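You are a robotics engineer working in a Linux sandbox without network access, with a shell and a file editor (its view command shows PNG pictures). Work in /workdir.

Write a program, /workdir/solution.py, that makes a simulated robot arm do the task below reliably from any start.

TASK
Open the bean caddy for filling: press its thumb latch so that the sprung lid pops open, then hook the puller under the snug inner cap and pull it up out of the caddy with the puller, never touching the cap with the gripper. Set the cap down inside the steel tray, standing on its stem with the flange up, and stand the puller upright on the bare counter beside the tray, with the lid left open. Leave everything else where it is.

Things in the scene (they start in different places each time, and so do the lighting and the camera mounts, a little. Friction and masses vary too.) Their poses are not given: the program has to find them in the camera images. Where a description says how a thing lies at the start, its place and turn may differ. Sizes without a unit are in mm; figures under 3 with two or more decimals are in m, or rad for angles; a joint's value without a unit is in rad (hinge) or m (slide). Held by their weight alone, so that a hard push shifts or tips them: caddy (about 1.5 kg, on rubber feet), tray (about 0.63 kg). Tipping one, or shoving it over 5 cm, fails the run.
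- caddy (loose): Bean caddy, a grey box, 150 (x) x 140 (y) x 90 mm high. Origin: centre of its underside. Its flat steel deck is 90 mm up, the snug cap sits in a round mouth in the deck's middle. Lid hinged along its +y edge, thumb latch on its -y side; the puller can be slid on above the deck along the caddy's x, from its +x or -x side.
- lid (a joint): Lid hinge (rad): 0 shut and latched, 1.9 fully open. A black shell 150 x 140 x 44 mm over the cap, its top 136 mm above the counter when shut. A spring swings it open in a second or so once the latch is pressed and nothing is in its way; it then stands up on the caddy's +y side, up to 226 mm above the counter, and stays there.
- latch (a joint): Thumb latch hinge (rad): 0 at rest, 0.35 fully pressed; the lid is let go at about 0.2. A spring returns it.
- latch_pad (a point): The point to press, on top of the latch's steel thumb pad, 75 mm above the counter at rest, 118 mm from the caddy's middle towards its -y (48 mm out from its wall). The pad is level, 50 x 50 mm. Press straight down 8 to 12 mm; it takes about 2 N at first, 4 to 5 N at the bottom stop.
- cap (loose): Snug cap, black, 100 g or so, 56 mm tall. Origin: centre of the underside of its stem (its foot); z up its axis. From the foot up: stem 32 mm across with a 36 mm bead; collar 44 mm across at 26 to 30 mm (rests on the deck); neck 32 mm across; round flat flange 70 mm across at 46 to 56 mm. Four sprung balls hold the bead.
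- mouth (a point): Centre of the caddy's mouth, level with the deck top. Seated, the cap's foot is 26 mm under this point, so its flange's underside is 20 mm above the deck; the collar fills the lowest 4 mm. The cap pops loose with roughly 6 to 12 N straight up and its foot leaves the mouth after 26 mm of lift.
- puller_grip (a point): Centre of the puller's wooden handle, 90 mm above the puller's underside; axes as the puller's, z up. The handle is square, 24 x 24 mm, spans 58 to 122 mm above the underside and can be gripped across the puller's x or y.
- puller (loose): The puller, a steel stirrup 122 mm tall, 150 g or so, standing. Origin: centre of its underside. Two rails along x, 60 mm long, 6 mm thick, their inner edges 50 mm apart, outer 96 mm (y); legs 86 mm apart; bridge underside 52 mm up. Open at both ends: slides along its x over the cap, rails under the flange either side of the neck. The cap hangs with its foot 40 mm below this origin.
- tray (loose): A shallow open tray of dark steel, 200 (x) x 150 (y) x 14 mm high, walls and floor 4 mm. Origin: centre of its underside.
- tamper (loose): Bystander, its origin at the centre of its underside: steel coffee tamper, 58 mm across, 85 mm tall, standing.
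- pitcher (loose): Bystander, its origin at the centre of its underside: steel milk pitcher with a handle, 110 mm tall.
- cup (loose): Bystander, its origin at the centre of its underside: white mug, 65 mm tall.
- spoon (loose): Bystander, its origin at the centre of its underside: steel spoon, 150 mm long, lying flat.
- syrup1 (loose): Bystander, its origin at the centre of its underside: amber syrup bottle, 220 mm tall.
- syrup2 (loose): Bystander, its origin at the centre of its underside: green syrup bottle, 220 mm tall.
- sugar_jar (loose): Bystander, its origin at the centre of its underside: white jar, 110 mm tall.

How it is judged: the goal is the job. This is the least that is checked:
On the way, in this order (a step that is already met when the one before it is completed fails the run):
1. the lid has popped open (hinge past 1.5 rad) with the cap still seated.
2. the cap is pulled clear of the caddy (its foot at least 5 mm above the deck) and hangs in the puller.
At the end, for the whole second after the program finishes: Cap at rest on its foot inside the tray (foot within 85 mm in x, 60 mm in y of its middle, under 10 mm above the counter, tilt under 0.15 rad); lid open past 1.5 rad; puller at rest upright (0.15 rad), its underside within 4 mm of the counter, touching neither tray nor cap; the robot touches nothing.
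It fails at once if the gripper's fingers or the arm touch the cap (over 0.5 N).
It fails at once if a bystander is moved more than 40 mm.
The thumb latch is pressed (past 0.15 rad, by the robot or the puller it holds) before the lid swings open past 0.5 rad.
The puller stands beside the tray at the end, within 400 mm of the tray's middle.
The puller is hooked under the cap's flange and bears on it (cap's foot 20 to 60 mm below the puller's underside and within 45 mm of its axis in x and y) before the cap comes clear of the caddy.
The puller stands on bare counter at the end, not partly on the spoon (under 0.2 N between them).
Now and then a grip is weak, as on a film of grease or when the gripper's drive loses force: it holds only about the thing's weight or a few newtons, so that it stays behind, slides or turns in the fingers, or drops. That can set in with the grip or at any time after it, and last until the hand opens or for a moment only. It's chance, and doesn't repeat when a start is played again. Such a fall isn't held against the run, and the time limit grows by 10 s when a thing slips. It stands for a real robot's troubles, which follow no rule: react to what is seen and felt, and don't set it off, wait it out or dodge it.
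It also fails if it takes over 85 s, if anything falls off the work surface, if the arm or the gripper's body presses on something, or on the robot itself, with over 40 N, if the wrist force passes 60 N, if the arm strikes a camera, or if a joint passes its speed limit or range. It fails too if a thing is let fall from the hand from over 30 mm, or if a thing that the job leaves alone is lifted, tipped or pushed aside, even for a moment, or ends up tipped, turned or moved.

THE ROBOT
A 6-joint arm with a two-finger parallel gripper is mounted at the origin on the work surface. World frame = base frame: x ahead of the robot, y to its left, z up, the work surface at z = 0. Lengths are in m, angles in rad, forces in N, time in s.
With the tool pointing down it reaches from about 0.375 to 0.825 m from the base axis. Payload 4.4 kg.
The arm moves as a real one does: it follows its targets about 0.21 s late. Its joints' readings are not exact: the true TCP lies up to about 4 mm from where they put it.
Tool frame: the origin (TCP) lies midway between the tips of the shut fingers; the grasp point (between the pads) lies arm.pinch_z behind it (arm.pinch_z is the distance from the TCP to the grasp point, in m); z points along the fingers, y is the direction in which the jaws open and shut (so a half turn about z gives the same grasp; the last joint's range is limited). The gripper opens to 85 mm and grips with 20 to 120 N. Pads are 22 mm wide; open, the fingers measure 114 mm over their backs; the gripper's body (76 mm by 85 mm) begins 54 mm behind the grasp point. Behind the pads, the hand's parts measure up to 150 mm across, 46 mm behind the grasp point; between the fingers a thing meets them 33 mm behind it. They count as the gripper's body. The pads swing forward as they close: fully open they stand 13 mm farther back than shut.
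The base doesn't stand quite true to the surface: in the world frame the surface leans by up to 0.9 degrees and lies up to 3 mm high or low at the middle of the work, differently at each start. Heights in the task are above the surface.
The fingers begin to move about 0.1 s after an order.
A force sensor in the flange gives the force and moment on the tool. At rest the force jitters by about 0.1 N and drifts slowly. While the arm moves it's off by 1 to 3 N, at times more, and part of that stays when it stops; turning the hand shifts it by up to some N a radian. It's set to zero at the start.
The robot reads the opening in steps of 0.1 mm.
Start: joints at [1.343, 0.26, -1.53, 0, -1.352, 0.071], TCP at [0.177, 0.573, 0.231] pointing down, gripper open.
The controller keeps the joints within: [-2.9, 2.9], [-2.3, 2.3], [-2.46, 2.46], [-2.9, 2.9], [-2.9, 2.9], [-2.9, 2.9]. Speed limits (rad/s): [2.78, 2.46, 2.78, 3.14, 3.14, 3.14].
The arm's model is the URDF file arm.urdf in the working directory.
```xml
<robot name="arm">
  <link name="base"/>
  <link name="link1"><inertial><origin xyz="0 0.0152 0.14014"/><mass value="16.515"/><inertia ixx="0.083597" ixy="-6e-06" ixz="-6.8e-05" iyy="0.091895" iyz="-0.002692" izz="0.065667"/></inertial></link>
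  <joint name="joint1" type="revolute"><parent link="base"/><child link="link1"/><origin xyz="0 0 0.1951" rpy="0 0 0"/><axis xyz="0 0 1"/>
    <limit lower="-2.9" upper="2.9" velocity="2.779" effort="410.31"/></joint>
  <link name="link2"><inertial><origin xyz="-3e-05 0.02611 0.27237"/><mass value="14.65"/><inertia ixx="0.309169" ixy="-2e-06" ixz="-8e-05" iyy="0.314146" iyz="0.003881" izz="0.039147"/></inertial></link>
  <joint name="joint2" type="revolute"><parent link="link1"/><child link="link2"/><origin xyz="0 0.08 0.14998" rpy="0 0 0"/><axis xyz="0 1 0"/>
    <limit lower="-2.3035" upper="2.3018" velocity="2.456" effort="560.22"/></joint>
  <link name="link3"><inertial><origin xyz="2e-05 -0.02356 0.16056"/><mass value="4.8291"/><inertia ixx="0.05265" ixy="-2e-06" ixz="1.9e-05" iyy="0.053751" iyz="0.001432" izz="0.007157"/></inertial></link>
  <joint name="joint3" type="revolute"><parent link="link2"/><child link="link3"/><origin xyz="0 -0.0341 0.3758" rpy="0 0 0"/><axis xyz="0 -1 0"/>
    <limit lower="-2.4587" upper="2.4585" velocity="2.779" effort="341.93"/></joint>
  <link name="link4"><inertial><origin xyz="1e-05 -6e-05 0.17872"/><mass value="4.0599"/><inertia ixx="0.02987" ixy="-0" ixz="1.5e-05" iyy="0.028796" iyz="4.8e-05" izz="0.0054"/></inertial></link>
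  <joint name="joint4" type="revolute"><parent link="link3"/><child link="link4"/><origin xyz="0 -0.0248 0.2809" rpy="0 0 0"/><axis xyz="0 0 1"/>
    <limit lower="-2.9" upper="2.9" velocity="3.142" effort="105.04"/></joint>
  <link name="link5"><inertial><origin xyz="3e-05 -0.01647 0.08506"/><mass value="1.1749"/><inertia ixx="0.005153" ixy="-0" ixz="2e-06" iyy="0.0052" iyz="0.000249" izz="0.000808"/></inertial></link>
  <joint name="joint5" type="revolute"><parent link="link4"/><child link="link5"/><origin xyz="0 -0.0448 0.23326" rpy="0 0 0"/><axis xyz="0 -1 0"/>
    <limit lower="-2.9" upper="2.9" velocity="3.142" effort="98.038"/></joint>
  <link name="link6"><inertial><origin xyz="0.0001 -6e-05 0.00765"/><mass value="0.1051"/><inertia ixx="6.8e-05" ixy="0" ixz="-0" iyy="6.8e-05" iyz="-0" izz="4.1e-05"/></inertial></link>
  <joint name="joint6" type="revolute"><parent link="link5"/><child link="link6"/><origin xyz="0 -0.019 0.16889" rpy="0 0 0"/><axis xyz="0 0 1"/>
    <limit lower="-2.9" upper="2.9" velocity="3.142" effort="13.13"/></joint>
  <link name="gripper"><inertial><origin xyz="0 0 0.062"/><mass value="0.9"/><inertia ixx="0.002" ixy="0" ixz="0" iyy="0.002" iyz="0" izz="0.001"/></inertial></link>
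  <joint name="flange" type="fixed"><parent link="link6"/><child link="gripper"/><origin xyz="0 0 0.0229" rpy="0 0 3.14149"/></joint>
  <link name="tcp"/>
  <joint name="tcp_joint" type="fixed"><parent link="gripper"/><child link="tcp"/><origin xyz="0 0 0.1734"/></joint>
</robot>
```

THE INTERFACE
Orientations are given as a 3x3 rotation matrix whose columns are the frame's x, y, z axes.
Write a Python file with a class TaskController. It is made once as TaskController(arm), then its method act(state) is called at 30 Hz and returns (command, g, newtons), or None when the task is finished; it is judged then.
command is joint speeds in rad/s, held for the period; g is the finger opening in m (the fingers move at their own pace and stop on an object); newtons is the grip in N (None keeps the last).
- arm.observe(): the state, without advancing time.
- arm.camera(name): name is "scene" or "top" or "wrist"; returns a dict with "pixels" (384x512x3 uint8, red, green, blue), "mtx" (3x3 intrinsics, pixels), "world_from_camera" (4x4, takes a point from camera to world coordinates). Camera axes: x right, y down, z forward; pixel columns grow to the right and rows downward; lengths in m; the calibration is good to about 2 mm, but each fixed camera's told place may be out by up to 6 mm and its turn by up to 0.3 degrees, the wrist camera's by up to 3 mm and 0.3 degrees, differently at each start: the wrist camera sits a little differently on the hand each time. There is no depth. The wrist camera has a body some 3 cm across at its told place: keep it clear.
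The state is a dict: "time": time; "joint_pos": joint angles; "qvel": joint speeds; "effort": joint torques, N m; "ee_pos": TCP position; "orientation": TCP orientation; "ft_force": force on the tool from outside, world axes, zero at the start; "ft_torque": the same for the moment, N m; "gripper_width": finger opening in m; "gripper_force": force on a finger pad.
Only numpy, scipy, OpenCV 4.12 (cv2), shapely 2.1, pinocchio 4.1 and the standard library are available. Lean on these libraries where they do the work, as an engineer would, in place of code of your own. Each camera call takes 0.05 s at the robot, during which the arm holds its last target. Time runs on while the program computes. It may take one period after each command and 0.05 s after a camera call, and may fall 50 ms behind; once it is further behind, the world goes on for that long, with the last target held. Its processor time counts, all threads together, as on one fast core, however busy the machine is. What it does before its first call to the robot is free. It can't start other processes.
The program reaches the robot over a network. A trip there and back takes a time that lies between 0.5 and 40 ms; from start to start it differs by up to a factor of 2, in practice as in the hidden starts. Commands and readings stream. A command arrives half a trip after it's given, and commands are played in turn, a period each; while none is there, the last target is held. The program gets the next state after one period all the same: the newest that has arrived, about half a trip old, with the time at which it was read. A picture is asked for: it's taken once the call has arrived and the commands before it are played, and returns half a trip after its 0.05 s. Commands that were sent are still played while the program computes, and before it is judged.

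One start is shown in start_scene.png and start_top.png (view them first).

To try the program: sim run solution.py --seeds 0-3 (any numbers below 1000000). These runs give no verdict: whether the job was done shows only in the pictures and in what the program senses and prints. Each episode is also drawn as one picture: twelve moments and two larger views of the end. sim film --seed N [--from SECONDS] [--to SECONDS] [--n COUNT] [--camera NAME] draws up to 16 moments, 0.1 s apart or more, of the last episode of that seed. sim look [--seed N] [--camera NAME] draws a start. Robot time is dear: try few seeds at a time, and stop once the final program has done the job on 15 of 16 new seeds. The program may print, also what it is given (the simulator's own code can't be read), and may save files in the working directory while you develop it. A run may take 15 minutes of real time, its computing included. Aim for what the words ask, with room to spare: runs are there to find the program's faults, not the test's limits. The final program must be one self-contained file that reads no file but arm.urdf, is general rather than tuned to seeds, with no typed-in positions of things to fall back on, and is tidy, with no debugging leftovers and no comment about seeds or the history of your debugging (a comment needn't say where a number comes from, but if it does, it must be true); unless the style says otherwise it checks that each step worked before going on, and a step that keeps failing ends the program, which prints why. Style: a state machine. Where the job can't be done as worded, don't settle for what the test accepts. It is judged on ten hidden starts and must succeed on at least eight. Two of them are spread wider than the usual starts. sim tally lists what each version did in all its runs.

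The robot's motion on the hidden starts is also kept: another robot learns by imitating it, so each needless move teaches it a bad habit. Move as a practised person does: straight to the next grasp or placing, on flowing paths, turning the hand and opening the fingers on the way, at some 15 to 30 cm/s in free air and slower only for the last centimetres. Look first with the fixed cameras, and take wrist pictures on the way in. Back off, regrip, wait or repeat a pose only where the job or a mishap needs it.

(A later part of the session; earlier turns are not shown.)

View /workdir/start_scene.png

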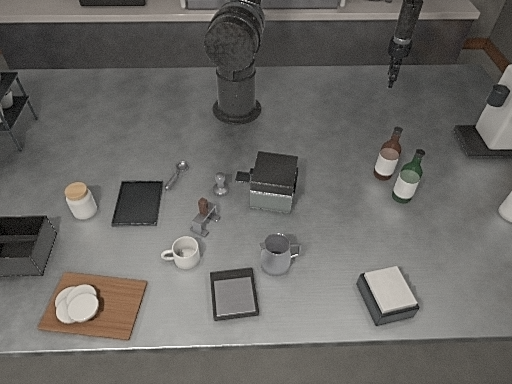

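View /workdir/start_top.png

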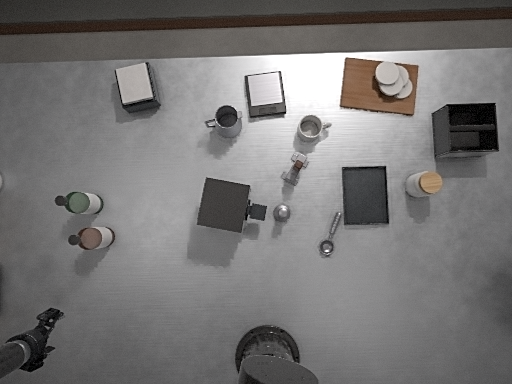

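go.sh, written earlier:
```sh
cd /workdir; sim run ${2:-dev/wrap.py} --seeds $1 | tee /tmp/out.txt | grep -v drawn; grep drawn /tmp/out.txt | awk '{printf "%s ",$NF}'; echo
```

```bash
cd /workdir && wc -l solution.py && sed -n 1,470p solution.py
```

```bash
cd /workdir && sed -n '471,$p' solution.py
```

```bash
cd /workdir && cat dev/wrap.py dev/t11.py dev/go.sh dev/lg.py; ls data | head -100; ls dev
```

```text
1052 solution.py
"""Opens the bean caddy: presses its latch, pulls the cap with the puller, sets the cap in the tray
and stands the puller beside it.

Things are found by matching models of their edges to the pictures: roughly with the fixed cameras,
then exactly with the wrist camera on the way in. The job itself is a state machine (TaskController).
"""
import collections
import itertools

import cv2
import numpy as np
import pinocchio as pin
import shapely
from scipy import fft, ndimage
from scipy.stats import qmc

cv2.setNumThreads(1)
MM = 1e-3
DT = 1 / 30

# Sizes from the task, m.
PRESS_POINT = (0, -.120, .075)  # on the latch pad, in the caddy's frame
DECK = .090                     # height of the caddy's deck
SEATED = DECK - .026            # height of the seated cap's foot
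HANG = .040                     # the hanging cap's foot lies this far under the puller's underside
TRAY_HALF = np.array([.100, .075])
TRAY_FLOOR = .004

# How the job is done, m and N.
PRESS_DEPTH = .0095
GRIP_HEIGHT = .080              # the TCP above the puller's underside
OPENING = .055
GRIP_FORCE = 40
PLAY = .005                     # room between rails and flange while the puller slides on or off
RUN_IN = .068                   # the puller slides on from this far before the cap
CAP_AHEAD = .004                # the cap hangs this far ahead of the puller's middle, in the camera's sight
TRAVEL = .245                   # the empty hand passes this high, over the bottles
CARRY = .135                    # what is carried passes this high, over the bystanders
PARK_GAP = .035                 # between tray and standing puller
MAX_TWIST = 2.65                # rad between the hand's heading and its bearing, for the last joint's range


# ---------------------------------------------------------------- geometry

def pose(x, y, z, yaw):
    """4x4 pose of an upright frame."""
    T = np.eye(4)
    T[:3, :3] = pin.rpy.rpyToMatrix(0, 0, float(yaw))
    T[:3, 3] = x, y, z
    return T


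def yaw_of(T):
    return np.arctan2(T[1, 0], T[0, 0])


def tilt_of(T):
    return np.arccos(np.clip(T[2, 2], -1, 1))


def apply(T, points):
    return np.asarray(points) @ T[:3, :3].T + T[:3, 3]


def nearest_angle(angle, to, period):
    """The angle equal to `angle` modulo `period` that lies nearest `to`."""
    return angle + period * np.round((to - angle) / period)


def bearing_of(point):
    return np.arctan2(point[1], point[0])


def heading_along(line, wanted, point):
    """Of the two headings along a line, the one nearer `wanted` that the last joint can reach at the point."""
    room = MAX_TWIST - np.pi / 2
    return nearest_angle(line, np.clip(wanted, bearing_of(point) - room, bearing_of(point) + room), np.pi)


class Shape:
    """Boxes and upright discs (given in mm), with points sampled along their edges.

    boxes: (x0, x1, y0, y1, z0, z1); discs: (radius, z0, z1) about the z axis.
    """

    def __init__(self, boxes=(), discs=(), step=5):
        self.boxes = np.reshape(boxes, (-1, 3, 2)) * MM
        self.discs = np.reshape(discs, (-1, 3)) * MM
        rows = []
        for box, along in itertools.product(self.boxes, range(3)):
            a, b = (along + 1) % 3, (along + 2) % 3
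            count = int(np.ptp(box[along]) / (step * MM))
            for i, j, k in itertools.product((0, 1), (0, 1), range(count)):
                p, axes = np.zeros(3), np.eye(3)
                p[along] = box[along, 0] + np.ptp(box[along]) * (k + .5) / count
                p[a], p[b] = box[a, i], box[b, j]
                rows.append((p, axes[along], axes[a] * (2 * i - 1), axes[b] * (2 * j - 1)))
        for radius, *heights in self.discs:
            angles = np.linspace(0, 2 * np.pi, int(2 * np.pi * radius / (step * MM)), endpoint=False)
            for i, angle in itertools.product((0, 1), angles):
                out = np.array([np.cos(angle), np.sin(angle), 0])
                rows.append((radius * out + (0, 0, heights[i]), (-out[1], out[0], 0), out, (0, 0, 2 * i - 1)))
        p, t, n1, n2 = np.moveaxis(np.array(rows, float), 1, 0)
        # Where two parts join flush there is no edge to be seen.
        crease = self._inside(p + 3e-4 * (n1 - n2)) == self._inside(p + 3e-4 * (n2 - n1))
        crease |= self._inside(p + 3e-4 * (n1 + n2))
        self.points, self.tangents, self.outward = p[crease], t[crease], (n1 + n2)[crease]

    def _inside(self, p):
        lo, hi = self.boxes[:, :, 0], self.boxes[:, :, 1]
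        hit = ((p[:, None] > lo) & (p[:, None] < hi)).all(2).any(1)
        for radius, z0, z1 in self.discs:
            hit |= (np.hypot(p[:, 0], p[:, 1]) < radius) & (p[:, 2] > z0) & (p[:, 2] < z1)
        return hit

    def hides(self, points, eye, grow=0.):
        """Which of the points this shape hides from the eye (all in the shape's frame)."""
        ray = eye - points + 1e-9
        ends = (self.boxes + (-grow, grow) - points[:, None, :, None]) / ray[:, None, :, None]
        near = np.minimum(ends[..., 0], ends[..., 1]).max(2)
        far = np.maximum(ends[..., 0], ends[..., 1]).min(2)
        hidden = (np.maximum(near, 1e-3) < np.minimum(far, 1)).any(1)
        closest = -(points[:, :2] * ray[:, :2]).sum(1) / (ray[:, :2] ** 2).sum(1)
        for radius, z0, z1 in self.discs:
            ends = (np.array([[z0 - grow], [z1 + grow]]) - points[:, 2]) / ray[:, 2]
            near, far = np.maximum(ends.min(0), 1e-3), ends.max(0)
            at = points[:, :2] + np.clip(closest, near, far)[:, None] * ray[:, :2]
            hidden |= (near < far) & (np.hypot(*at.T) < radius + grow)
        return hidden


def hand_shape(opening):
    """The fingers and their linkage in the tool frame, as far as they block the wrist camera's view."""
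    half = opening / MM / 2
    boxes = [(-35, 35, -42, 42, -120, -95)]
    for side, (x, y0, y1, z0, z1) in itertools.product((-1, 1), [(11, 0, 8, -45, 0), (12, 0, 22, -45, -8),
                                                                  (18, -3, 50, -110, -42), (18, -10, 0, -110, -66)]):
        boxes.append((-x, x, *sorted((side * (half + y0), side * (half + y1))), z0, z1))
    return Shape(boxes, step=50)


# Bevelled parts are modelled at the size of their visible edges, a little under the nominal one.
PAD_BOX = (-24.7, 24.7, -134.7, -85.3, 71, 75)
STIRRUP_BOXES = [(-30, 30, 25, 48, 0, 6), (-30, 30, -48, -25, 0, 6), (-15, 15, 43, 48, 6, 52),
                 (-15, 15, -48, -43, 6, 52), (-15, 15, -48, 48, 52, 58)]
CADDY_SHUT = Shape([(-75, 75, -70, 70, 0, 136), PAD_BOX], step=7)
CADDY_OPEN = Shape([(-75, 75, -70, 70, 0, 90), PAD_BOX], [(34.6, 110, 120), (12, 119, 120.5)], step=6)
LID = Shape([(-75, 75, -140, 0, 0, 44)], step=7)
CAP = Shape(discs=[(34.6, 46, 56), (12, 55, 56.5)], step=3)
TRAY = Shape([(-100, 100, -75, 75, 0, 14)], step=7)
STIRRUP = Shape(STIRRUP_BOXES, step=3)
PULLER = Shape(STIRRUP_BOXES + [(-11.2, 11.2, -11.2, 11.2, 58, 121.3)], step=4)


# ---------------------------------------------------------------- vision

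class View:
    """One picture with its calibration."""

    def __init__(self, shot):
        self.K, self.T = np.array(shot["mtx"]), np.array(shot["world_from_camera"])
        self.eye = self.T[:3, 3]
        r, g, b = cv2.split(shot["pixels"].astype(np.float32) + 30)
        self.grey, self.warmth = (r + g + b) / 3, r - (g + b) / 2
        self.image = cv2.merge([self.grey, 1.5 * self.warmth])
        self.size = np.array(self.grey.shape[::-1])
        self.blockers = []  # (shape, pose) of things that stand in the line of sight

    def project(self, points):
        p = (points - self.eye) @ self.T[:3, :3] @ self.K.T
        return p[..., :2] / np.maximum(p[..., 2:], 1e-3)


class EdgeProfiles:
    """Edge strength across each visible edge point of a shape, `reach` pixels to either side."""

    def __init__(self, shape, T, views, reach):
        parts = [self._sample(shape, T, view, reach) for view in views]
        self.strength, self.jacobian = (np.concatenate(part) for part in zip(*parts))
        self.reach = reach

    @staticmethod
    def _sample(shape, T, view, reach):
        seen = ~shape.hides(shape.points + 1e-5 * shape.outward, apply(np.linalg.inv(T), view.eye))
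        p, t = apply(T, shape.points[seen]), shape.tangents[seen] @ T[:3, :3].T
        uv = view.project(p)
        along = view.project(p + MM * t) - uv
        length = np.hypot(*along.T)
        keep = ((uv > 4) & (uv < view.size - 5)).all(1) & (length > .25 * length.max(initial=0))
        for blocker, at in view.blockers:
            back = np.linalg.inv(at)
            keep &= ~blocker.hides(apply(back, p), apply(back, view.eye), 1.5 * MM)
        if not keep.any():
            return np.zeros((0, 2 * reach + 1)), np.zeros((0, 6))
        p, uv, along = p[keep], uv[keep], along[keep] / length[keep, None]
        across = along[:, ::-1] * (1, -1)
        shift = np.stack([((view.project(p + 1e-4 * e) - uv) * across).sum(1) for e in np.eye(3)], 1) / 1e-4
        line = uv[:, None] + np.arange(-reach - 1, reach + 2)[:, None] * across[:, None]
        profile = sum(cv2.remap(view.image, (line + s * along[:, None]).astype(np.float32), None, cv2.INTER_LINEAR,
                                borderMode=cv2.BORDER_REPLICATE) for s in (-2, -1, 0, 1, 2)) / 5
        slope = np.linalg.norm(profile[:, 2:] - profile[:, :-2], axis=2)
        slope = cv2.GaussianBlur(slope, (5, 1), .6) / profile[..., 0].mean(1, keepdims=True)
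        return slope / (slope + .08), np.hstack([shift @ T[:3, :3], np.cross(p - T[:3, 3], shift) @ T[:3, :3]])

    def score(self, deltas):
        """Mean edge strength under the outline for each small displacement in deltas."""
        at = np.clip(deltas @ self.jacobian.T + self.reach, 0, 2 * self.reach).astype(np.float32)
        rows = np.broadcast_to(np.arange(len(self.strength), dtype=np.float32), at.shape)
        return cv2.remap(self.strength.astype(np.float32), at, np.ascontiguousarray(rows), cv2.INTER_LINEAR).mean(1)

    def settle(self, delta, spread, offset):
        """Robust least squares onto the nearest edges; the pose is `offset` from its prior already."""
        s = self.strength
        left, mid, right = s[:, :-2], s[:, 1:-1], s[:, 2:]
        peak = (mid >= left) & (mid > right)
        where = np.arange(1 - self.reach, self.reach) + .5 * (left - right) / np.minimum(left - 2 * mid + right, -1e-6)
        J, rows = self.jacobian * spread, np.arange(len(s))
        for width in (2., 1.5, 1., 1., .7, .7):
            miss = where - (self.jacobian @ delta)[:, None]
            weight = peak * mid ** 2 / (1 + (miss / width) ** 2) ** 2
            best = weight.argmax(1)
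            w, target = weight[rows, best], np.where(peak[rows, best], where[rows, best], 0)
            delta = spread * np.linalg.solve(J.T @ (w[:, None] * J) + np.eye(6),
                                             J.T @ (w * target) - offset / np.maximum(spread, 1e-9))
        return delta


TRIALS = qmc.Halton(6, seed=0).random(2500) * 2 - 1


def displaced(T, delta):
    """T shifted by delta[:3] and turned by delta[3:], both in its own axes."""
    return T @ pin.SE3(pin.exp3(np.array(delta[3:], float)), np.array(delta[:3], float)).homogeneous


def fit(shape, T, views, spread):
    """Pose of the shape that best fits the pictures, within about `spread` (x, y, z, turns about them) of T.

    Returns the pose and its contrast: how much stronger the edges are on the outline than just beside it.
    """
    spread = np.array(spread, float)
    scale = max(view.K[0, 0] / np.linalg.norm(T[:3, 3] - view.eye) for view in views)
    wide = EdgeProfiles(shape, T, views, int(scale * (1.5 * spread[:3].max() + .06 * spread[3:].max())) + 4)
    if len(wide.strength) < 12:
        return T, 0.
    trials = TRIALS * spread
    starts = trials[np.argsort(-wide.score(trials))[:4]]
    settled = np.array([wide.settle(start, spread, np.zeros(6)) for start in starts])
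    delta = settled[wide.score(settled).argmax()]
    T = displaced(T, delta)
    close = EdgeProfiles(shape, T, views, 6)
    if len(close.strength) < 12:
        return T, 0.
    delta = close.settle(np.zeros(6), spread, delta)
    return displaced(T, delta), close.score(delta[None])[0] - close.strength.mean()


def by_contrast(fitted):
    return fitted[1]


def sight(shape, guess, views, spread, least):
    """The fitted pose if its contrast reaches `least`, else the guess."""
    found, contrast = fit(shape, guess, views, spread)
    return found if contrast > least else guess


class Plan:
    """A top-down grid over the part of the counter the arm works on."""
    CELL = .004
    X, Y = np.meshgrid(.2 + CELL * np.arange(180), CELL * np.arange(-180, 140), indexing="ij")
    IN_REACH = (np.hypot(X, Y) > .3) & (np.hypot(X, Y) < .87)

    @classmethod
    def rectify(cls, view, image, z):
        """The image as it falls on the level plane at height z."""
        corners = np.float32([(0, 0), (0, 100), (100, 100), (100, 0)])
        rows, columns = corners[:, 1].astype(int), corners[:, 0].astype(int)
        uv = view.project(np.c_[cls.X[rows, columns], cls.Y[rows, columns], np.full(4, z)])
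        H = cv2.getPerspectiveTransform(corners, uv.astype(np.float32))
        return cv2.warpPerspective(image, H, cls.X.shape[::-1], flags=cv2.INTER_LINEAR | cv2.WARP_INVERSE_MAP,
                                   borderMode=cv2.BORDER_REPLICATE)

    @classmethod
    def gradient(cls, view, z):
        grey = cv2.log(cls.rectify(view, view.grey, z))
        return (cv2.Sobel(grey, cv2.CV_32F, 0, 1) + 1j * cv2.Sobel(grey, cv2.CV_32F, 1, 0)) / 4

    @classmethod
    def edges(cls, view, z):
        """Edge map whose phase is twice the edge's direction, so that light and dark sides count alike."""
        g = cls.gradient(view, z)
        size = np.abs(g) + 1e-6
        return g * g / (size * (size + .1))

    @classmethod
    def cell(cls, xy):
        index = np.round((np.asarray(xy) - (cls.X[0, 0], cls.Y[0, 0])) / cls.CELL).astype(int)
        return tuple(np.moveaxis(np.clip(index, 0, np.array(cls.X.shape) - 1), -1, 0))


class Finder:
    """Finds a shape anywhere on the plan by correlating its level edges with the fixed cameras' pictures."""

    def __init__(self, shape, heights, period, turns):
        self.shape, self.heights = shape, np.array(heights) * MM
        self.yaws = np.arange(turns) * period / turns
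        self.spectra = np.zeros((turns, len(heights), *Plan.X.shape), np.complex64)
        for (i, yaw), (j, z) in itertools.product(enumerate(self.yaws), enumerate(self.heights)):
            level = (np.abs(shape.points[:, 2] - z) < 1e-6) & (shape.tangents[:, 2] == 0)
            turn = pose(0, 0, 0, yaw)
            p, t = apply(turn, shape.points[level]), apply(turn, shape.tangents[level])
            cells = np.round(p[:, :2] / Plan.CELL).astype(int)
            template = np.zeros(Plan.X.shape, np.complex64)
            np.add.at(template, (cells[:, 0], cells[:, 1]), -(t[:, 0] + 1j * t[:, 1]) ** 2)
            self.spectra[i, j] = fft.fft2(template).conj()

    def find(self, top, scene, enough, level=0., bonus=0.):
        """Pose and contrast of the thing standing at height `level`; `bonus` favours places on the plan.

        The best few places are tried until one reaches the contrast `enough`.
        """
        maps = [np.array([fft.fft2(Plan.edges(view, level + z)) for z in self.heights]) for view in (top, scene)]
        best, best_yaw = np.full(Plan.X.shape, -np.inf, np.float32), np.zeros(Plan.X.shape, np.float32)
        slack = np.ones((3, 3), np.uint8)  # the cameras disagree by a few millimetres
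        for yaw, spectrum in zip(self.yaws, self.spectra):
            score = sum(cv2.dilate(np.ascontiguousarray(fft.ifft2((m * spectrum).sum(0)).real), slack) for m in maps)
            best_yaw[score > best] = yaw
            np.maximum(best, score, out=best)
        best *= Plan.IN_REACH * (1 + bonus)
        fits = []
        while len(fits) < 3 and not any(contrast > enough for _, contrast in fits):
            at = np.unravel_index(best.argmax(), best.shape)
            guess = pose(Plan.X[at], Plan.Y[at], level, best_yaw[at])
            fits.append(refine(self.shape, guess, top, scene, .8 * self.yaws[1]))
            best[np.hypot(Plan.X - Plan.X[at], Plan.Y - Plan.Y[at]) < .04] = 0
        return max(fits, key=by_contrast)


def refine(shape, guess, top, scene, turn):
    """Fit to each fixed camera on its own and blend the two; returns the pose and its mean contrast."""
    (a, contrast_a), (b, contrast_b) = (fit(shape, guess, [v], (.012, .012, 0, 0, 0, turn)) for v in (top, scene))
    share = .5 * max(contrast_b, 1e-3) ** 2 / (max(contrast_a, 1e-3) ** 2 + .5 * max(contrast_b, 1e-3) ** 2)
    turned = nearest_angle(yaw_of(b) - yaw_of(a), 0, 2 * np.pi)
    return displaced(a, share * np.r_[apply(np.linalg.inv(a), b[:3, 3]), 0, 0, turned]), (contrast_a + contrast_b) / 2


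def wood_map(top, scene, level):
    """Where on the plan both cameras see a small patch of warm colour at the height of the puller's handle."""
    maps = []
    for view, z in ((top, .115), (scene, .095)):
        hue = view.warmth / view.grey
        patch = cv2.GaussianBlur(hue, (0, 0), 1.5) - cv2.blur(hue, (21, 21))
        maps.append(cv2.dilate(Plan.rectify(view, patch, level + z), np.ones((3, 3), np.uint8)))
    return np.clip(np.minimum(*maps), 0, .1) / .1


def plan_parking(top, tray, heading_now):
    """Choose where in the tray the cap goes, and a straight way over bare counter for the puller to slide off it.

    Returns the cap's place and the puller's (both in the tray's frame) and the hand's heading, or None.
    """
    cells = apply(np.linalg.inv(tray), np.dstack([Plan.X, Plan.Y, 0 * Plan.X]))
    on_tray = (np.abs(cells[..., :2]) < TRAY_HALF + .026).all(2)
    clutter = (cv2.GaussianBlur(np.abs(Plan.gradient(top, 0)), (0, 0), 1) > .07) & ~on_tray
    clutter = cv2.morphologyEx(clutter.astype(np.uint8), cv2.MORPH_CLOSE, np.ones((5, 5), np.uint8))
    room = ndimage.distance_transform_edt(~ndimage.binary_fill_holes(clutter)) * Plan.CELL
    best, best_cost = None, np.inf
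    for cap, way in itertools.product([(0, 0), (.035, 0), (-.035, 0), (0, .015), (0, -.015)],
                                      np.radians(np.arange(0, 360, 15))):
        out, side = np.array([np.cos(way), np.sin(way)]), np.array([-np.sin(way), np.cos(way)])
        beyond = TRAY_HALF + .03 * np.abs(out) + .048 * np.abs(side) + PARK_GAP - np.sign(out) * cap
        length = (beyond / np.maximum(np.abs(out), 1e-6)).min()
        along, across = np.meshgrid(np.linspace(0, length + .03, 30), np.linspace(-.048, .048, 13))
        swept = cap + along[..., None] * out + across[..., None] * side
        clearance = room[Plan.cell(apply(tray, np.dstack([swept, 0 * along]))[..., :2])].min()
        spot = cap + length * out
        heading = heading_along(yaw_of(tray) + way, (heading_now + bearing_of(tray[:, 3])) / 2, tray[:, 3])
        cost = length + .04 * abs(heading - heading_now) + .04 * abs(np.sin(2 * way)) + 1.5 * np.hypot(*cap)
        cost += 10 * max(.032 - clearance, 0)
        if clearance > .008 and .39 < np.hypot(*apply(tray, (*spot, 0))[:2]) < .8 and cost < best_cost:
            best, best_cost = (np.array(cap), spot, heading), cost
    return best


def way_from_under_pad(caddy, puller):
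    """The shortest level shift (world x, y) after which the puller can be lifted past the latch pad."""
    pad, body = shapely.box(-.025, -.135, .025, -.07), shapely.box(-.075, -.07, .075, .07)
    outline = apply(np.linalg.inv(caddy) @ puller, [(.03, .048, 0), (-.03, .048, 0), (-.03, -.048, 0), (.03, -.048, 0)])
    if outline[0, 2] < DECK / 2:
        for length, way in itertools.product(np.arange(0, .08, .002), np.radians(np.arange(0, 360, 15))):
            shift = length * np.array([np.cos(way), np.sin(way)])
            moved = shapely.Polygon(outline[:, :2] + shift)
            if moved.distance(pad) > .01 and moved.distance(body) > .004:
                return caddy[:2, :2] @ shift
    return np.zeros(2)


class Counter:
    """The counter's height as a slightly leaning plane, learned from what is seen and touched on it."""

    def __init__(self):
        self.information, self.evidence = np.diag(np.array([.004, .007, .007]) ** -2), np.zeros(3)

    @staticmethod
    def _basis(point):
        return np.array([1, point[0] - .55, point[1]])

    def note(self, point, sigma):
        basis = self._basis(point)
        self.information += np.outer(basis, basis) / sigma ** 2
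        self.evidence += basis * point[2] / sigma ** 2

    def height(self, point):
        return self._basis(point) @ np.linalg.solve(self.information, self.evidence)


def left_behind_at(view, hanging, track):
    """Where on its way down the cap stopped: the point of `track` (its foot's path had it gone on hanging,
    ending at the pose `hanging`) that fits the picture best."""
    track = np.vstack([track, hanging[:3, 3]])
    steps = np.arange(len(track))
    points = np.transpose([np.interp(np.linspace(0, steps[-1], 120), steps, values) for values in track.T])
    deltas = np.c_[apply(np.linalg.inv(hanging), points), np.zeros((len(points), 3))]
    return points[EdgeProfiles(CAP, hanging, [view], 12).score(deltas).argmax()]


# ---------------------------------------------------------------- motion

class Motion:
    """The hand's target (x, y, z, heading, pitch) as a sum of smooth strokes, which blend where they overlap."""

    def __init__(self, start):
        self.point, self.goal, self.strokes = np.array(start), np.array(start), []

    def to(self, goal, speed=.27, ramp=.45):
        delta, self.goal = goal - self.goal, np.array(goal)
        cruise = max(np.linalg.norm(delta[:3]) / speed, np.abs(delta[3:]).max() / 1.5)
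        ramp = min(ramp, max(np.sqrt(cruise * ramp), .15))
        t = np.arange(DT / 2, max(cruise, ramp) + ramp, DT)
        pace = np.sin(np.pi / 2 * np.clip(np.minimum(t, t[-1] + DT / 2 - t) / ramp, 0, 1)) ** 2
        self.strokes.append(list(np.outer(pace / pace.sum(), delta)))

    def across(self, goal, **pace):
        """A stroke in everything but height."""
        self.to(np.r_[goal[:2], self.goal[2], goal[3:]], **pace)

    def height(self, z, **pace):
        self.to(np.r_[self.goal[:2], z, self.goal[3:]], **pace)

    def halt(self):
        """Brake to a stop within a few periods."""
        pace = sum((stroke[-1] for stroke in self.strokes), np.zeros(5))
        self.strokes = [[.25 * pace, .5 * pace, .75 * pace]]
        self.goal = self.point + 1.5 * pace

    def step(self):
        self.point = self.point + sum(stroke.pop() for stroke in self.strokes)
        self.strokes = [stroke for stroke in self.strokes if stroke]
        return self.point

    @property
    def time_left(self):
        return DT * max(map(len, self.strokes), default=0)

    @property
    def across_left(self):
        return np.hypot(*(self.goal - self.point)[:2])
```

```text
def hand_pose(x, y, z, heading, pitch):
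    """Pose of the TCP pointing down, its x axis (the camera's side) along `heading`, pitched about the jaws' axis."""
    return displaced(pose(x, y, z, heading), (0, 0, 0, 0, pitch, 0)) @ np.diag([1., -1, -1, 1])


class Kinematics:
    def __init__(self):
        self.model = pin.buildModelFromUrdf("arm.urdf")
        self.data, self.tcp = self.model.createData(), self.model.getFrameId("tcp")

    def solve(self, T, q):
        """Joint angles near q that put the TCP at T."""
        for _ in range(3):
            J = pin.computeFrameJacobian(self.model, self.data, q, self.tcp, pin.LOCAL_WORLD_ALIGNED)
            now = pin.updateFramePlacement(self.model, self.data, self.tcp)
            error = np.r_[T[:3, 3] - now.translation, pin.log3(T[:3, :3] @ now.rotation.T)]
            q = q + J.T @ np.linalg.solve(J @ J.T + 1e-5 * np.eye(6), error)
        return q


# ---------------------------------------------------------------- the job

class GiveUp(Exception):
    """The job cannot go on."""


class Dropped(Exception):
    """The puller has left the fingers."""


class TaskController:
    """Each state is a generator that yields once a period and returns the next state (None at the end).

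    look > press > fetch > carry > slide_on > pull > deliver > set_down > slide_off > park > check.
    A puller that slides in the fingers leads to regrip, one that leaves them to search; both go on with fetch,
    and then with rehook if the puller stands round the cap.
    """

    MAX_TRIES = 5

    def __init__(self, arm):
        self.arm, self.kinematics = arm, Kinematics()
        self.caddy_finder = Finder(CADDY_SHUT, (136, 75), 2 * np.pi, 72)
        self.tray_finder = Finder(TRAY, (14,), np.pi, 36)
        self.puller_finder = Finder(PULLER, (6, 58, 121.3), np.pi, 18)
        self.hands = {opening: hand_shape(opening) for opening in (0, .023, OPENING)}
        self.counter = Counter()
        self.forces = collections.deque(maxlen=8)
        self.pad_forces = collections.deque(maxlen=8)
        self.lid_open = False
        self.cap_is = "seated"  # then "out", then "in tray"
        self.held = None        # the puller's pose in the tool frame while it is gripped
        self.job = None

    def act(self, state):
        self.state = state
        self.forces.append(np.array(state["ft_force"]))
        self.pad_forces.append(state["gripper_force"])
        if self.job is None:
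            self.q, self.opening = np.array(state["joint_pos"]), state["gripper_width"]
            self.motion = Motion(np.r_[state["ee_pos"], yaw_of(state["orientation"]), 0])
            self.job = self.run()
        if next(self.job, "finished") == "finished":
            return None
        q = self.kinematics.solve(hand_pose(*self.motion.step()), self.q)
        speeds = np.clip((q - self.q) / DT, -2.2, 2.2)
        self.q = self.q + speeds * DT
        return speeds, self.opening, GRIP_FORCE

    def run(self):
        step, tries = self.look, collections.Counter()
        try:
            while step:
                tries[step] += 1
                if tries[step] > self.MAX_TRIES:
                    raise GiveUp(f"the step '{step.__name__}' keeps failing")
                try:
                    step = yield from step()
                except Dropped:
                    self.say("the puller has slipped out of the fingers")
                    self.puller = self.hand @ self.held
                    step = self.search
        except GiveUp as reason:
            self.say(f"giving up: {reason}")
            self.held = None
            self.motion.halt()
            yield from self.finish_move()

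    # ------------------------------------------------------------ states

    def look(self):
        """Find caddy, tray and puller with the fixed cameras, and choose where things will be put."""
        views = self.picture("top"), self.picture("scene")
        self.camera_mount = np.linalg.inv(self.hand) @ self.picture("wrist").T
        self.caddy, caddy = self.caddy_finder.find(*views, .2)
        self.tray, tray = self.tray_finder.find(*views, .18)
        self.puller, puller = self.find_puller(views, 0)
        self.parking = plan_parking(views[0], self.tray, yaw_of(self.caddy))
        self.cap = self.caddy @ pose(0, 0, SEATED, 0)
        if caddy > .15 and tray > .18 and puller > .08 and self.parking:
            return self.press
        self.say(f"unsure of the scene: contrast of caddy {caddy:.2f}, tray {tray:.2f}, puller {puller:.2f}; "
                 f"{'there is' if self.parking else 'no'} room beside the tray")
        yield
        return self.look

    def press(self):
        """Press the latch with the shut fingers: down to the touch, then a set depth further."""
        move = self.motion

        def at_pad():
            point = apply(self.caddy, PRESS_POINT)
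            return np.r_[point, max(yaw_of(self.caddy) - np.pi / 2, bearing_of(point) - MAX_TWIST), 0]

        self.opening = 0
        move.to(np.r_[at_pad()[:2], TRAVEL, at_pad()[3:]])
        yield from self.until(lambda: move.across_left < .07)
        self.caddy = sight(CADDY_SHUT, self.caddy, [self.wrist_picture()], (.012, .012, .008, 0, 0, .04), .12)
        move.across(at_pad())
        yield from self.until(lambda: move.across_left < .04)
        pad = at_pad()[2]
        move.height(pad + .012)
        yield from self.finish_move(.15)
        move.height(pad - .018, speed=.028, ramp=.15)
        yield from self.until(lambda: self.z < pad + .016, 1.5)
        on_finger, free = self.state["gripper_force"], self.force_level()
        if (yield from self.until(lambda: self.state["gripper_force"] > on_finger + .3 or self.force(free)[2] > 3.5, 1.8)):
            touch = self.z + .0005
            move.halt()
            move.height(touch - PRESS_DEPTH, speed=.028, ramp=.1)
            yield from self.until(lambda: self.z < touch - PRESS_DEPTH + .002 or self.force(free)[2] > 8, .8)
            self.pressed_at = self.state["time"]
            self.counter.note((*at_pad()[:2], touch - PRESS_POINT[2]), .002)
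            self.puller[2, 3] = self.counter.height(self.puller[:3, 3])
            return self.fetch
        self.say("the latch was not where it was seen")
        move.height(TRAVEL)
        yield from self.finish_move(.2)
        return self.press

    def fetch(self):
        """Go to the standing puller and grip its handle across its y; on the way, see that the lid has opened."""
        move = self.motion

        def at_handle():
            return np.r_[apply(self.puller, (0, 0, GRIP_HEIGHT)), nearest_angle(yaw_of(self.puller), heading, np.pi), 0]

        heading = heading_along(yaw_of(self.puller), (move.goal[3] + yaw_of(self.caddy)) / 2, self.puller[:, 3])
        hover = self.puller[2, 3] + .165
        move.height(max(hover, move.goal[2]))
        yield from self.until(lambda: move.point[2] > self.puller[2, 3] + .125)
        self.opening = OPENING
        move.across(at_handle())
        if move.goal[2] > hover + .01:
            yield from self.until(lambda: move.across_left < .03)
            move.height(hover)
        if not self.lid_open:
            yield from self.finish_move(.4)
            while not self.see_lid_open(self.picture("scene")):
                if self.state["time"] > self.pressed_at + 2.5:
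                    self.say("the lid is still shut")
                    move.height(TRAVEL)
                    yield from self.finish_move(.2)
                    return self.press
                yield from self.wait(.3)
            self.lid_open = True
        yield from self.finish_move(.15)
        view = self.wrist_picture()
        found, contrast = fit(PULLER, self.puller, [view], (.012, .012, .004, 0, 0, .12))
        if contrast < .08:
            self.say("the puller is not where it was seen")
            return self.search
        level = (found[2, 3] + self.puller[2, 3]) / 2  # one picture tells the height only roughly
        self.puller = pose(*found[:2, 3], level, nearest_angle(yaw_of(found), heading, np.pi))
        if self.cap_is != "seated":
            self.find_cap_again(view)
        move.across(at_handle())
        move.height(at_handle()[2], speed=.16)
        free = self.force_level()
        if (yield from self.until(lambda: self.force(free)[2] > 10, move.time_left + .1)):
            self.say("the hand met something on its way down to the puller")
            return self.search
        self.opening = 0
        yield from self.until(lambda: self.state["gripper_width"] < .027, .8)
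        yield
        if not .02 < self.state["gripper_width"] < .03:
            self.say("the fingers did not close on the handle")
            return self.search
        self.held = np.linalg.inv(self.hand) @ self.puller
        self.gripped, self.gripped_at = self.held, self.hand
        ahead, aside, _ = apply(np.linalg.inv(self.puller), self.cap[:3, 3])
        return self.rehook if abs(ahead) < RUN_IN and abs(aside) < .015 else self.carry

    def carry(self):
        """Lift the puller and bring it to the cap's near side, its rails just under the flange."""
        move = self.motion
        shift = way_from_under_pad(self.caddy, self.hand @ self.held)
        if shift.any():
            move.to(move.goal + (*shift, .006, 0, 0), speed=.06)
            yield from self.finish_move(.15)
        clear = max(self.counter.height(move.goal) + CARRY, self.puller[2, 3] + .045)
        move.height(self.holding((0, 0, clear), 0)[2])
        yield from self.until(lambda: move.goal[2] - move.point[2] < .04)
        self.see_grip(self.wrist_picture())
        if self.slipping():
            return self.regrip
        self.gripped = self.held
        if self.puller[2, 3] < self.counter.height(move.goal) + .01 and self.cap_is == "seated":
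            self.counter.note((self.gripped_at @ self.held)[:3, 3], .001)
        if self.cap_is == "in tray":
            return self.park
        if self.cap_is == "seated":
            self.cap = self.caddy @ pose(0, 0, SEATED, 0)
        move.across(self.by_cap(-RUN_IN))
        views = []
        for ahead in (.07, 0):
            yield from self.finish_move(ahead)
            views.append(self.wrist_picture())
            self.see_grip(views[-1])
            if self.see_standing_cap(views):
                move.to(self.by_cap(-RUN_IN), speed=.12)
            elif len(views) > 1:
                raise GiveUp("the cap is not where it should be")
        if self.cap_is == "seated":
            self.counter.note(self.caddy[:3, 3], .001)
        yield from self.finish_move(.1)
        return self.slide_on

    def slide_on(self):
        """Slide the rails under the flange, either side of the neck."""
        move = self.motion
        move.across(self.by_cap(-CAP_AHEAD), speed=.09, ramp=.35)
        free = self.force_level()
        if not (yield from self.until(lambda: np.linalg.norm(self.force(free)) > 6, move.time_left)):
            return self.pull
        self.say("the puller caught on something")
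        move.halt()
        move.across(self.by_cap(-RUN_IN), speed=.09)
        yield from self.finish_move()
        view = self.wrist_picture()
        self.see_grip(view)
        self.see_standing_cap([view])
        move.to(self.by_cap(-RUN_IN), speed=.05)
        yield from self.finish_move()
        return self.slide_on

    def pull(self):
        """Pull straight up until the cap is clear, and see that it hangs in the puller."""
        move = self.motion
        if self.weak_grip():
            return self.regrip
        start = move.goal[2]
        move.height(start + PLAY + .011, speed=.026, ramp=.2)
        yield from self.finish_move(.15)
        move.height(self.holding((0, 0, self.counter.height(move.goal) + CARRY + HANG - .005), 0)[2], speed=.14)
        for risen in (PLAY + .008, PLAY + .036):
            yield from self.until(lambda: self.z > start + risen, 1.5)
            view = self.wrist_picture()
            self.see_grip(view)
            if self.slipping():
                return self.regrip
        left_behind = fit(CAP, self.cap, [view], (.003, .003, 0, 0, 0, 0))[1]
        if self.see_hanging_cap(view, pose(CAP_AHEAD, 0, -HANG, 0), .012) < max(left_behind, .08):
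            self.say("the cap did not come with the puller")
            return self.carry
        self.cap_is = "out"
        return self.deliver

    def deliver(self):
        """Carry the cap to just above its place in the tray."""
        move = self.motion
        yield from self.finish_move(.3)
        self.tray[2, 3] = self.counter.height(self.tray[:3, 3])
        move.across(self.over_tray(0), speed=.25, ramp=.55)
        yield from self.until(lambda: move.across_left < .035)
        view = self.wrist_picture()
        self.see_grip(view)
        self.see_hanging_cap(view, self.hanging, .005)
        self.tray = sight(TRAY, self.tray, [view], (.014, .014, .005, 0, 0, .03), .1)
        self.counter.note(self.tray[:3, 3], .003)
        self.tray[2, 3] = self.counter.height(self.tray[:3, 3])
        move.across(self.over_tray(0))
        move.height(self.over_tray(.007)[2], speed=.2)
        yield from self.finish_move(.1)
        return self.set_down

    def set_down(self):
        """Lower until the cap is seen to stay behind on the tray's floor while the rails go on down."""
        move = self.motion
        expected, track = self.over_tray(0)[2], []
        move.height(expected - PLAY - .01, speed=.018, ramp=.1)
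        yield from self.until(lambda: self.z < expected + .014, .6)
        view = self.wrist_picture()
        self.see_grip(view)
        self.see_hanging_cap(view, self.hanging, .003)
        in_hand = self.held @ self.hanging

        def lower_than(z):
            track.append((self.hand @ in_hand)[:3, 3])
            return self.z < z

        look_at = expected
        while (yield from self.until(lambda: lower_than(look_at), move.time_left + .3)):
            view = self.wrist_picture()
            self.see_grip(view)
            hanging = view.hand @ in_hand
            foot = left_behind_at(view, hanging, track)
            rise = foot[2] - hanging[2, 3]
            if rise > .0025:
                self.cap, self.cap_is = pose(*foot, move.goal[3]), "in tray"
                move.halt()
                move.height(self.by_cap(0)[2], speed=.03, ramp=.1)
                return self.slide_off
            look_at = view.hand[2, 3] - max(.0035 - rise, .002)
        self.say("the cap has not been seen to land")
        self.tray[2, 3] -= .008
        return self.set_down

    def slide_off(self):
        """Start to slide the puller off the cap, and see that the cap stays behind."""
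        move = self.motion
        place, spot, _ = self.parking
        forward = self.cap[:2, 0]
        way = np.sign(forward @ self.tray[:2, :2] @ (spot - place))
        start = self.hand[:2, 3]
        # A gentle start: the joints stick when they change direction, which would jerk the rails up or down.
        along = forward @ ((self.hand @ self.held)[:2, 3] - self.cap[:2, 3])
        move.across(self.by_cap(along + way * .02), speed=.028, ramp=.2)
        yield from self.until(lambda: way * forward @ (self.hand[:2, 3] - start) > .007, .9)
        view = self.wrist_picture()
        self.see_grip(view)
        hanging = fit(CAP, view.hand @ self.held @ self.hanging, [view], (.002, .002, 0, 0, 0, 0))[1]
        standing = fit(CAP, self.cap, [view], (.003, .003, 0, 0, 0, 0))[1]
        if hanging > max(standing, .1):
            self.say("the cap is still hanging")
            move.halt()
            self.cap_is = "out"
            self.tray[2, 3] = self.cap[2, 3] - TRAY_FLOOR - PLAY - .002
            move.across(self.over_tray(0), speed=.08)
            yield from self.finish_move()
            return self.set_down
        self.counter.note(self.cap[:3, 3] - (0, 0, TRAY_FLOOR), .001)
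        move.to(self.by_cap(way * (RUN_IN + .005)), speed=.1, ramp=.35)
        yield from self.finish_move(.3)
        return self.park

    def park(self):
        """Stand the puller on the counter beside the tray."""
        move = self.motion
        _, spot, heading = self.parking
        spot = apply(self.tray, (*spot, 0))
        move.across(self.holding(spot, heading_along(heading, move.goal[3], spot)), speed=.18, ramp=.35)
        yield from self.until(lambda: move.across_left < .015)
        self.see_grip(self.wrist_picture())
        yield from self.stand_puller(self.counter.height(spot))
        return self.check

    def check(self):
        """Draw the hand clear and see that everything stands as it should."""
        self.motion.height(max(self.puller[2, 3] + .18, self.motion.goal[2]), speed=.22)
        yield from self.finish_move()
        wrist, scene, top = self.wrist_picture(), self.picture("scene"), self.picture("top")
        puller = fit(PULLER, self.puller, [wrist], (.006, .006, .004, 0, 0, .05))[1]
        cap = max(fit(CAP, self.cap, [view], (.012, .012, 0, 0, 0, 0))[1] for view in (wrist, scene, top))
        if puller < .08:
            self.say("the puller does not stand where it was put")
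            return self.search
        if cap < .08:
            self.say("the cap was left standing in the tray, but no camera can make it out now")
        if not self.see_lid_open(scene):
            raise GiveUp("the lid is not seen open")
        self.say("finished")

    def regrip(self):
        """The puller slides in the fingers: stand it back where it was lifted from, to grip it afresh."""
        self.say("the grip is weak: putting the puller down")
        self.motion.halt()
        yield from self.wait(.4)
        self.see_grip(self.wrist_picture())
        yield from self.stand_puller(self.support(self.motion.goal))
        return self.fetch

    def rehook(self):
        """The puller was gripped standing round the cap: centre it and raise its rails to just under the flange."""
        move = self.motion
        self.cap = pose(*self.cap[:3, 3], move.goal[3])
        along = apply(np.linalg.inv(self.cap), self.puller[:3, 3])[0]
        move.across(self.by_cap(along), speed=.03)
        move.height(self.by_cap(along)[2], speed=.04)
        yield from self.wait(move.time_left + .2)
        view = self.wrist_picture()
        self.see_grip(view)
        if self.slipping():
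            return self.regrip
        self.gripped = self.held
        if self.cap_is != "seated":
            self.see_standing_cap([view])
        move.height(self.by_cap(along)[2], speed=.04)
        return self.slide_off if self.cap_is == "in tray" else self.slide_on

    def search(self):
        """Find the puller again: under the hand with the wrist camera, else with the fixed cameras."""
        move = self.motion
        self.held, self.opening = None, OPENING
        move.halt()
        level = self.support(self.puller[:3, 3])
        move.height(max(level + .17, move.goal[2]))
        yield from self.wait(max(move.time_left, .5) + .2)
        guess = pose(*self.puller[:2, 3], level, yaw_of(self.puller))
        self.puller, contrast = fit(PULLER, guess, [self.wrist_picture()], (.015, .015, .005, 0, 0, .15))
        if contrast > .13:
            from_spot = np.linalg.norm((self.puller[:3, 3] - apply(self.tray, (*self.parking[1], 0)))[:2])
            return self.check if self.cap_is == "in tray" and from_spot < .015 else self.fetch
        bearing = bearing_of(guess[:, 3])
        bearing += -.8 if bearing > -.1 else .8
        move.height(.3)
        yield from self.finish_move(.3)
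        move.across(np.r_[.42 * np.cos(bearing), .42 * np.sin(bearing), 0, bearing, 0])
        yield from self.wait(move.time_left + .1)
        views = self.picture("top"), self.picture("scene")
        counter = self.counter.height(guess[:3, 3])
        for found, contrast in (self.find_puller(views, counter + up) for up in (0, DECK)):
            if contrast > .1 and abs(found[2, 3] - self.support(found[:3, 3])) < .02:
                self.puller = found
                return self.fetch
        raise GiveUp("the puller is not seen standing anywhere")

    # ------------------------------------------------------------ seeing

    def picture(self, camera):
        return View(self.arm.camera(camera))

    def wrist_picture(self):
        view = self.picture("wrist")
        view.hand = view.T @ np.linalg.inv(self.camera_mount)
        opening = min(self.hands, key=lambda width: abs(width - self.state["gripper_width"]))
        view.blockers.append((self.hands[opening], view.hand))
        return view

    def find_puller(self, views, level):
        return self.puller_finder.find(*views, .1, level, 3 * wood_map(*views, level))

    def find_cap_again(self, view):
        """After a fall the cap is looked for inside the puller. If it was hanging and is not made out there,
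        it is taken to be in the middle: the next pull shows whether it is."""
        view.blockers.append((PULLER, self.puller))
        middle = self.puller.copy()
        middle[2, 3] = self.support(middle[:3, 3])
        cap, contrast = max((fit(CAP, middle @ pose(ahead, 0, 0, 0), [view], (.015, .012, 0, 0, 0, 0))
                             for ahead in (-.015, .015)), key=by_contrast)
        if contrast > .12:
            self.cap = cap
        elif self.cap_is == "out":
            self.cap = middle

    def see_lid_open(self, view):
        hinge = self.caddy @ pose(0, .07, .092, 0)
        up, down = (fit(LID, displaced(hinge, (0, 0, 0, -angle, 0, 0)), [view], (.008, .008, .008, 0, 0, 0))[1]
                    for angle in (1.9, 0))
        return up > max(down, .12)

    def see_grip(self, view):
        """Measure how the puller sits in the fingers; if it is not as before, try where it may have slid to."""
        puller, spread = view.hand @ self.held, (.005, .004, .008, 0, .04, 0)
        found, contrast = fit(STIRRUP, puller, [view], spread)
        if contrast < .14:
            fits = [(found, contrast + .015)]
            pivot = pose(0, 0, self.held[2, 3] + self.arm.pinch_z, 0)
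            for slide, turn in itertools.product((0, .013, .026, .039), (0, -.1, .1)):
                guess = puller @ displaced(pivot, (0, 0, -slide, 0, turn, 0)) @ np.linalg.inv(pivot)
                fits.append(fit(STIRRUP, guess, [view], spread))
            found, contrast = max(fits, key=by_contrast)
        if contrast > .1:
            self.held = np.linalg.inv(view.hand) @ found
        view.blockers.append((PULLER, view.hand @ self.held))

    def see_standing_cap(self, views):
        """Measure where the cap stands, by the whole caddy while it is seated; returns whether it was seen."""
        if self.cap_is != "seated":
            found, contrast = fit(CAP, self.cap, views, (.012, .012, 0, 0, 0, 0))
            self.cap = found if contrast > .1 else self.cap
            return contrast > .1
        for spread in (.006, .006, .006, 0, 0, .02), (.02, .02, .005, 0, 0, .1):
            found, contrast = fit(CADDY_OPEN, self.caddy, views, spread)
            if contrast > .11:
                self.caddy, self.cap = found, found @ pose(0, 0, SEATED, 0)
                return True
        return False

    def see_hanging_cap(self, view, guess, spread):
        """Measure where on the rails the cap hangs; returns the contrast of the match."""
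        puller = view.hand @ self.held
        found, contrast = fit(CAP, puller @ guess, [view], (spread, spread, 0, 0, 0, 0))
        self.hanging = np.linalg.inv(puller) @ found if contrast > .08 else guess
        view.blockers.append((CAP, puller @ self.hanging))
        return contrast

    # ------------------------------------------------------------ moving and feeling

    @property
    def hand(self):
        return pin.SE3(np.array(self.state["orientation"]), np.array(self.state["ee_pos"])).homogeneous

    @property
    def z(self):
        return self.state["ee_pos"][2]

    def holding(self, point, heading):
        """The hand's coordinates that hold the puller upright with its origin at the point."""
        pitch = -np.arcsin(self.held[0, 2])
        pitch = pitch if abs(pitch) > .05 else 0
        return np.r_[point - apply(hand_pose(0, 0, 0, heading, pitch), self.held[:3, 3]), heading, pitch]

    def by_cap(self, x):
        """The hand's coordinates with the rails just under the standing cap's flange, x along the way on."""
        return self.holding(apply(self.cap, (x, 0, HANG - PLAY)), yaw_of(self.cap))

    def over_tray(self, lift):
        """The hand's coordinates with the hanging cap's foot `lift` above its place in the tray."""
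        place, _, heading = self.parking
        foot = apply(self.tray, (*place, TRAY_FLOOR + lift))
        return self.holding(foot - apply(pose(0, 0, 0, heading), self.hanging[:3, 3]), heading)

    def support(self, point):
        """Height of what the puller would stand on at this place: the deck, the tray's floor or the counter."""
        for thing, half, height in ((self.caddy, (.075, .07), DECK), (self.tray, TRAY_HALF, TRAY_FLOOR)):
            if (np.abs(apply(np.linalg.inv(thing), point[:3])[:2]) < half).all():
                return self.counter.height(point) + height
        return self.counter.height(point)

    def weak_grip(self):
        return max(self.pad_forces) < .7 * GRIP_FORCE

    def slipping(self):
        """Whether the puller has slid or turned in the fingers, or they have lost their force."""
        change = self.held - self.gripped
        return change[2, 3] > .008 or abs(change[0, 2]) > .08 or self.weak_grip()

    def stand_puller(self, level):
        """Lower the puller to this level and let go. The arm is stiff, so it creeps the last few millimetres."""
        move = self.motion
        standing = self.holding((*apply(hand_pose(*move.goal), self.held[:3, 3])[:2], level), move.goal[3])
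        if move.goal[2] > standing[2] + .007:
            move.to(standing + (0, 0, .006, 0, 0), speed=.15, ramp=.35)
            yield from self.finish_move(.1)
        move.height(standing[2], speed=.012, ramp=.1)
        yield from self.until(lambda: self.z < standing[2] + .012, .5)
        free = self.force_level()
        if (yield from self.until(lambda: self.forces[-1][2] > free[2] + 4 or self.z < standing[2] + .0015,
                                  move.time_left + .3)):
            move.halt()
            move.height(self.z, ramp=.1)
        self.puller = pose(*(self.hand @ self.held)[:2, 3], level, move.goal[3])
        self.held, self.opening = None, OPENING
        yield from self.until(lambda: self.state["gripper_width"] > .028, 1)

    def force_level(self):
        return np.median(self.forces, 0)

    def force(self, free):
        """The force on the tool beyond the level `free`, without single spikes."""
        return np.median(list(self.forces)[-3:], 0) - free

    def until(self, condition, limit=10.):
        """Let the motion run until the condition holds (True) or the time is up (False)."""
        for _ in range(round(limit / DT)):
            if self.held is not None and self.state["gripper_width"] < .015:
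                raise Dropped
            if condition():
                return True
            yield
        return False

    def wait(self, seconds):
        yield from self.until(lambda: False, seconds)

    def finish_move(self, ahead=0.):
        """Wait until `ahead` seconds before the target comes to rest."""
        yield from self.until(lambda: self.motion.time_left <= ahead)

    def say(self, text):
        print(f"{self.state['time']:5.1f} s  {text}")
```

```text
import sys,pickle,os; sys.path.insert(0,'/workdir')
import numpy as np, solution as S
np.set_printoptions(precision=1,suppress=True)
NAMES={id(v):k for k,v in vars(S).items() if isinstance(v,S.Shape)}
class TaskController(S.TaskController):
    def __init__(s,arm):
        super().__init__(arm); s.f=None; s.lines=[]
        f0=S.fit
        def fit(shape,T,views,spread):
            X,c=f0(shape,T,views,spread); n=NAMES[id(shape)]
            d=(np.linalg.inv(T)@X)[:3,3]*1000
            s.rec('fit',f"{s.state['time']:.1f} {s.where()} {n} c={c:.2f} d={d} z={X[2,3]*1000:.1f}"+(f" held={(np.linalg.inv(views[0].hand)@X)[:3,3]*1000} p={(np.linalg.inv(views[0].hand)@X)[0,2]:.3f}" if n=='STIRRUP' else ''))
            return X,c
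        S.fit=fit
        w0=S.left_behind_at
        def ws(v,h,t):
            r=w0(v,h,t); print(f"rise {1000*(r[2]-h[2,3]):.1f} at {1000*(v.hand[2,3]-s.over_tray(0)[2]):.1f} floor {1000*(r[2]-s.tray[2,3]-.004):.1f}",end='; ')
            return r
        S.left_behind_at=ws
    def rec(s,*x): pickle.dump(x,s.f); s.f.flush()
    def picture(s,c):
        p=s.arm.camera(c)
        if s.f is None:
            n='%d_%d'%tuple(abs(p['world_from_camera'][:2,3])*1e4); k=0
            while os.path.exists(f'/workdir/data/s{n}_{k}.pkl'): k+=1
            s.f=open(f'/workdir/data/s{n}_{k}.pkl','wb'); print('log',f'data/s{n}_{k}.pkl')
        s.rec('pic',(s.where(),c,p,s.state,{k:np.copy(v) for k in ('caddy','tray','puller','held','cap','hanging','camera_mount') if (v:=getattr(s,k,None)) is not None})); return S.View(p)
    def where(s):
        f=sys._getframe()
        while f.f_back and f.f_back.f_code.co_name!='run': f=f.f_back
        return f.f_code.co_name
    def act(s,st):
        r=super().act(st)
        g=s.job.gi_yieldfrom; s.cur=g.__name__ if g else ''
        s.rec('log',(st,s.motion.point.copy(),s.cur))
        return r
import sys,glob; sys.path.insert(0,'dev')
from t4 import *; from lg import load
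rows=[]
for f in ('4799_90_1','4407_218_2','4533_318_2','4186_15_2'):
    log,pics,fits=load(f'data/s{f}.pkl'); P=[p for p in pics if p[0]=='set_down'][:4]; e=P[1][4]; row=[]
    print(f,[x for x in fits if 'set_down CAP' in x or 'slide_off CAP' in x])
    for t,c,p,st,_ in P:
        H=p['world_from_camera']@np.linalg.inv(e['camera_mount']); Pu=H@e['held']
        row.append(ov(p,[(CAP,Pu@e['hanging'])],160,140,125,85,4,[(PULLER,Pu)]))
    rows.append(np.hstack(row+[row[0]*0]*(4-len(row))))
cv2.imwrite('pics/m0.png',np.vstack(rows))
cd /workdir; sim run ${2:-dev/wrap.py} --seeds $1 | tee /tmp/out.txt | grep -v drawn; grep drawn /tmp/out.txt | awk '{printf "%s ",$NF}'; echo
import pickle,sys,numpy as np
def load(f):
    o={'log':[],'pic':[],'fit':[]}; h=open(f,'rb')
    try:
        while 1: k,v=pickle.load(h); o[k].append(v)
    except EOFError: pass
    return o['log'],o['pic'],o['fit']
if __name__=='__main__':
  for f in sys.argv[1:]:
    log,pics,fits=load(f); print(f); print('\n'.join(x for x in fits if ' look ' not in x))
    cur=None; seg=[]
    for s,p,n in log:
        if n!=cur: seg.append([n,s['time'],[]]); cur=n
        seg[-1][2].append(s['ft_force'][2])
    print(' '.join(f"{n}@{t:.1f}[{min(F):.0f},{max(F):.0f}]" for n,t,F in seg))
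ex2_517.pkl
ex2_556.pkl
explore.pkl
r4363_206_0.pkl
r4385_298_0.pkl
r4424_160_0.pkl
r4482_50_0.pkl
s4186_15_0.pkl
s4186_15_1.pkl
s4186_15_2.pkl
s4300_238_0.pkl
s4344_155_0.pkl
s4355_54_0.pkl
s4363_206_0.pkl
s4363_206_1.pkl
s4378_413_0.pkl
s4385_298_0.pkl
s4385_298_1.pkl
s4407_218_0.pkl
s4407_218_1.pkl
s4407_218_2.pkl
s4424_160_0.pkl
s4424_160_1.pkl
s4441_108_0.pkl
s4458_268_0.pkl
s4458_268_1.pkl
s4482_332_0.pkl
s4482_50_0.pkl
s4482_50_1.pkl
s4530_323_0.pkl
s4533_318_0.pkl
s4533_318_1.pkl
s4533_318_2.pkl
s4534_87_0.pkl
s4643_230_0.pkl
s4643_230_1.pkl
s4688_358_0.pkl
s4688_358_1.pkl
s4755_178_0.pkl
s4799_90_0.pkl
s4799_90_1.pkl
s4807_84_0.pkl
s4807_84_1.pkl
start000.pkl
start001.pkl
start002.pkl
start003.pkl
start004.pkl
start005.pkl
start006.pkl
start007.pkl
start008.pkl
start009.pkl
start010.pkl
start011.pkl
start012.pkl
start013.pkl
start014.pkl
start015.pkl
start016.pkl
start017.pkl
start018.pkl
start019.pkl
start020.pkl
start021.pkl
start022.pkl
start023.pkl
start_42321_1943.pkl
start_42620_614.pkl
start_42764_3152.pkl
start_42794_2567.pkl
start_42890_3804.pkl
start_43050_2038.pkl
start_43206_3312.pkl
start_43268_2882.pkl
start_43380_3279.pkl
start_43670_3569.pkl
start_43816_5507.pkl
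start_43849_2370.pkl
start_43957_330.pkl
start_43973_1577.pkl
start_43988_287.pkl
start_44001_2726.pkl
start_44159_2192.pkl
start_44186_253.pkl
start_44242_1614.pkl
start_44260_1571.pkl
start_44416_5979.pkl
start_44422_1152.pkl
start_44423_3211.pkl
start_44475_3335.pkl
start_44559_1833.pkl
start_44702_1403.pkl
start_44829_3321.pkl
start_45026_1255.pkl
start_45167_1942.pkl
start_45576_1748.pkl
start_45707_2684.pkl
start_45789_3553.pkl
start_46129_556.pkl
c0.py
drop.py
e1.py
ends.py
ex2.py
explore.py
gf.py
go.sh
grab.py
lg.py
plan.json
plot.py
sd.py
show.py
show2.py
sm.py
t1.py
t10.py
t11.py
t2.py
t3.py
t4.py
t5.py
t6.py
t7.py
t8.py
t9.py
tr.py
vis.py
wrap.py
```

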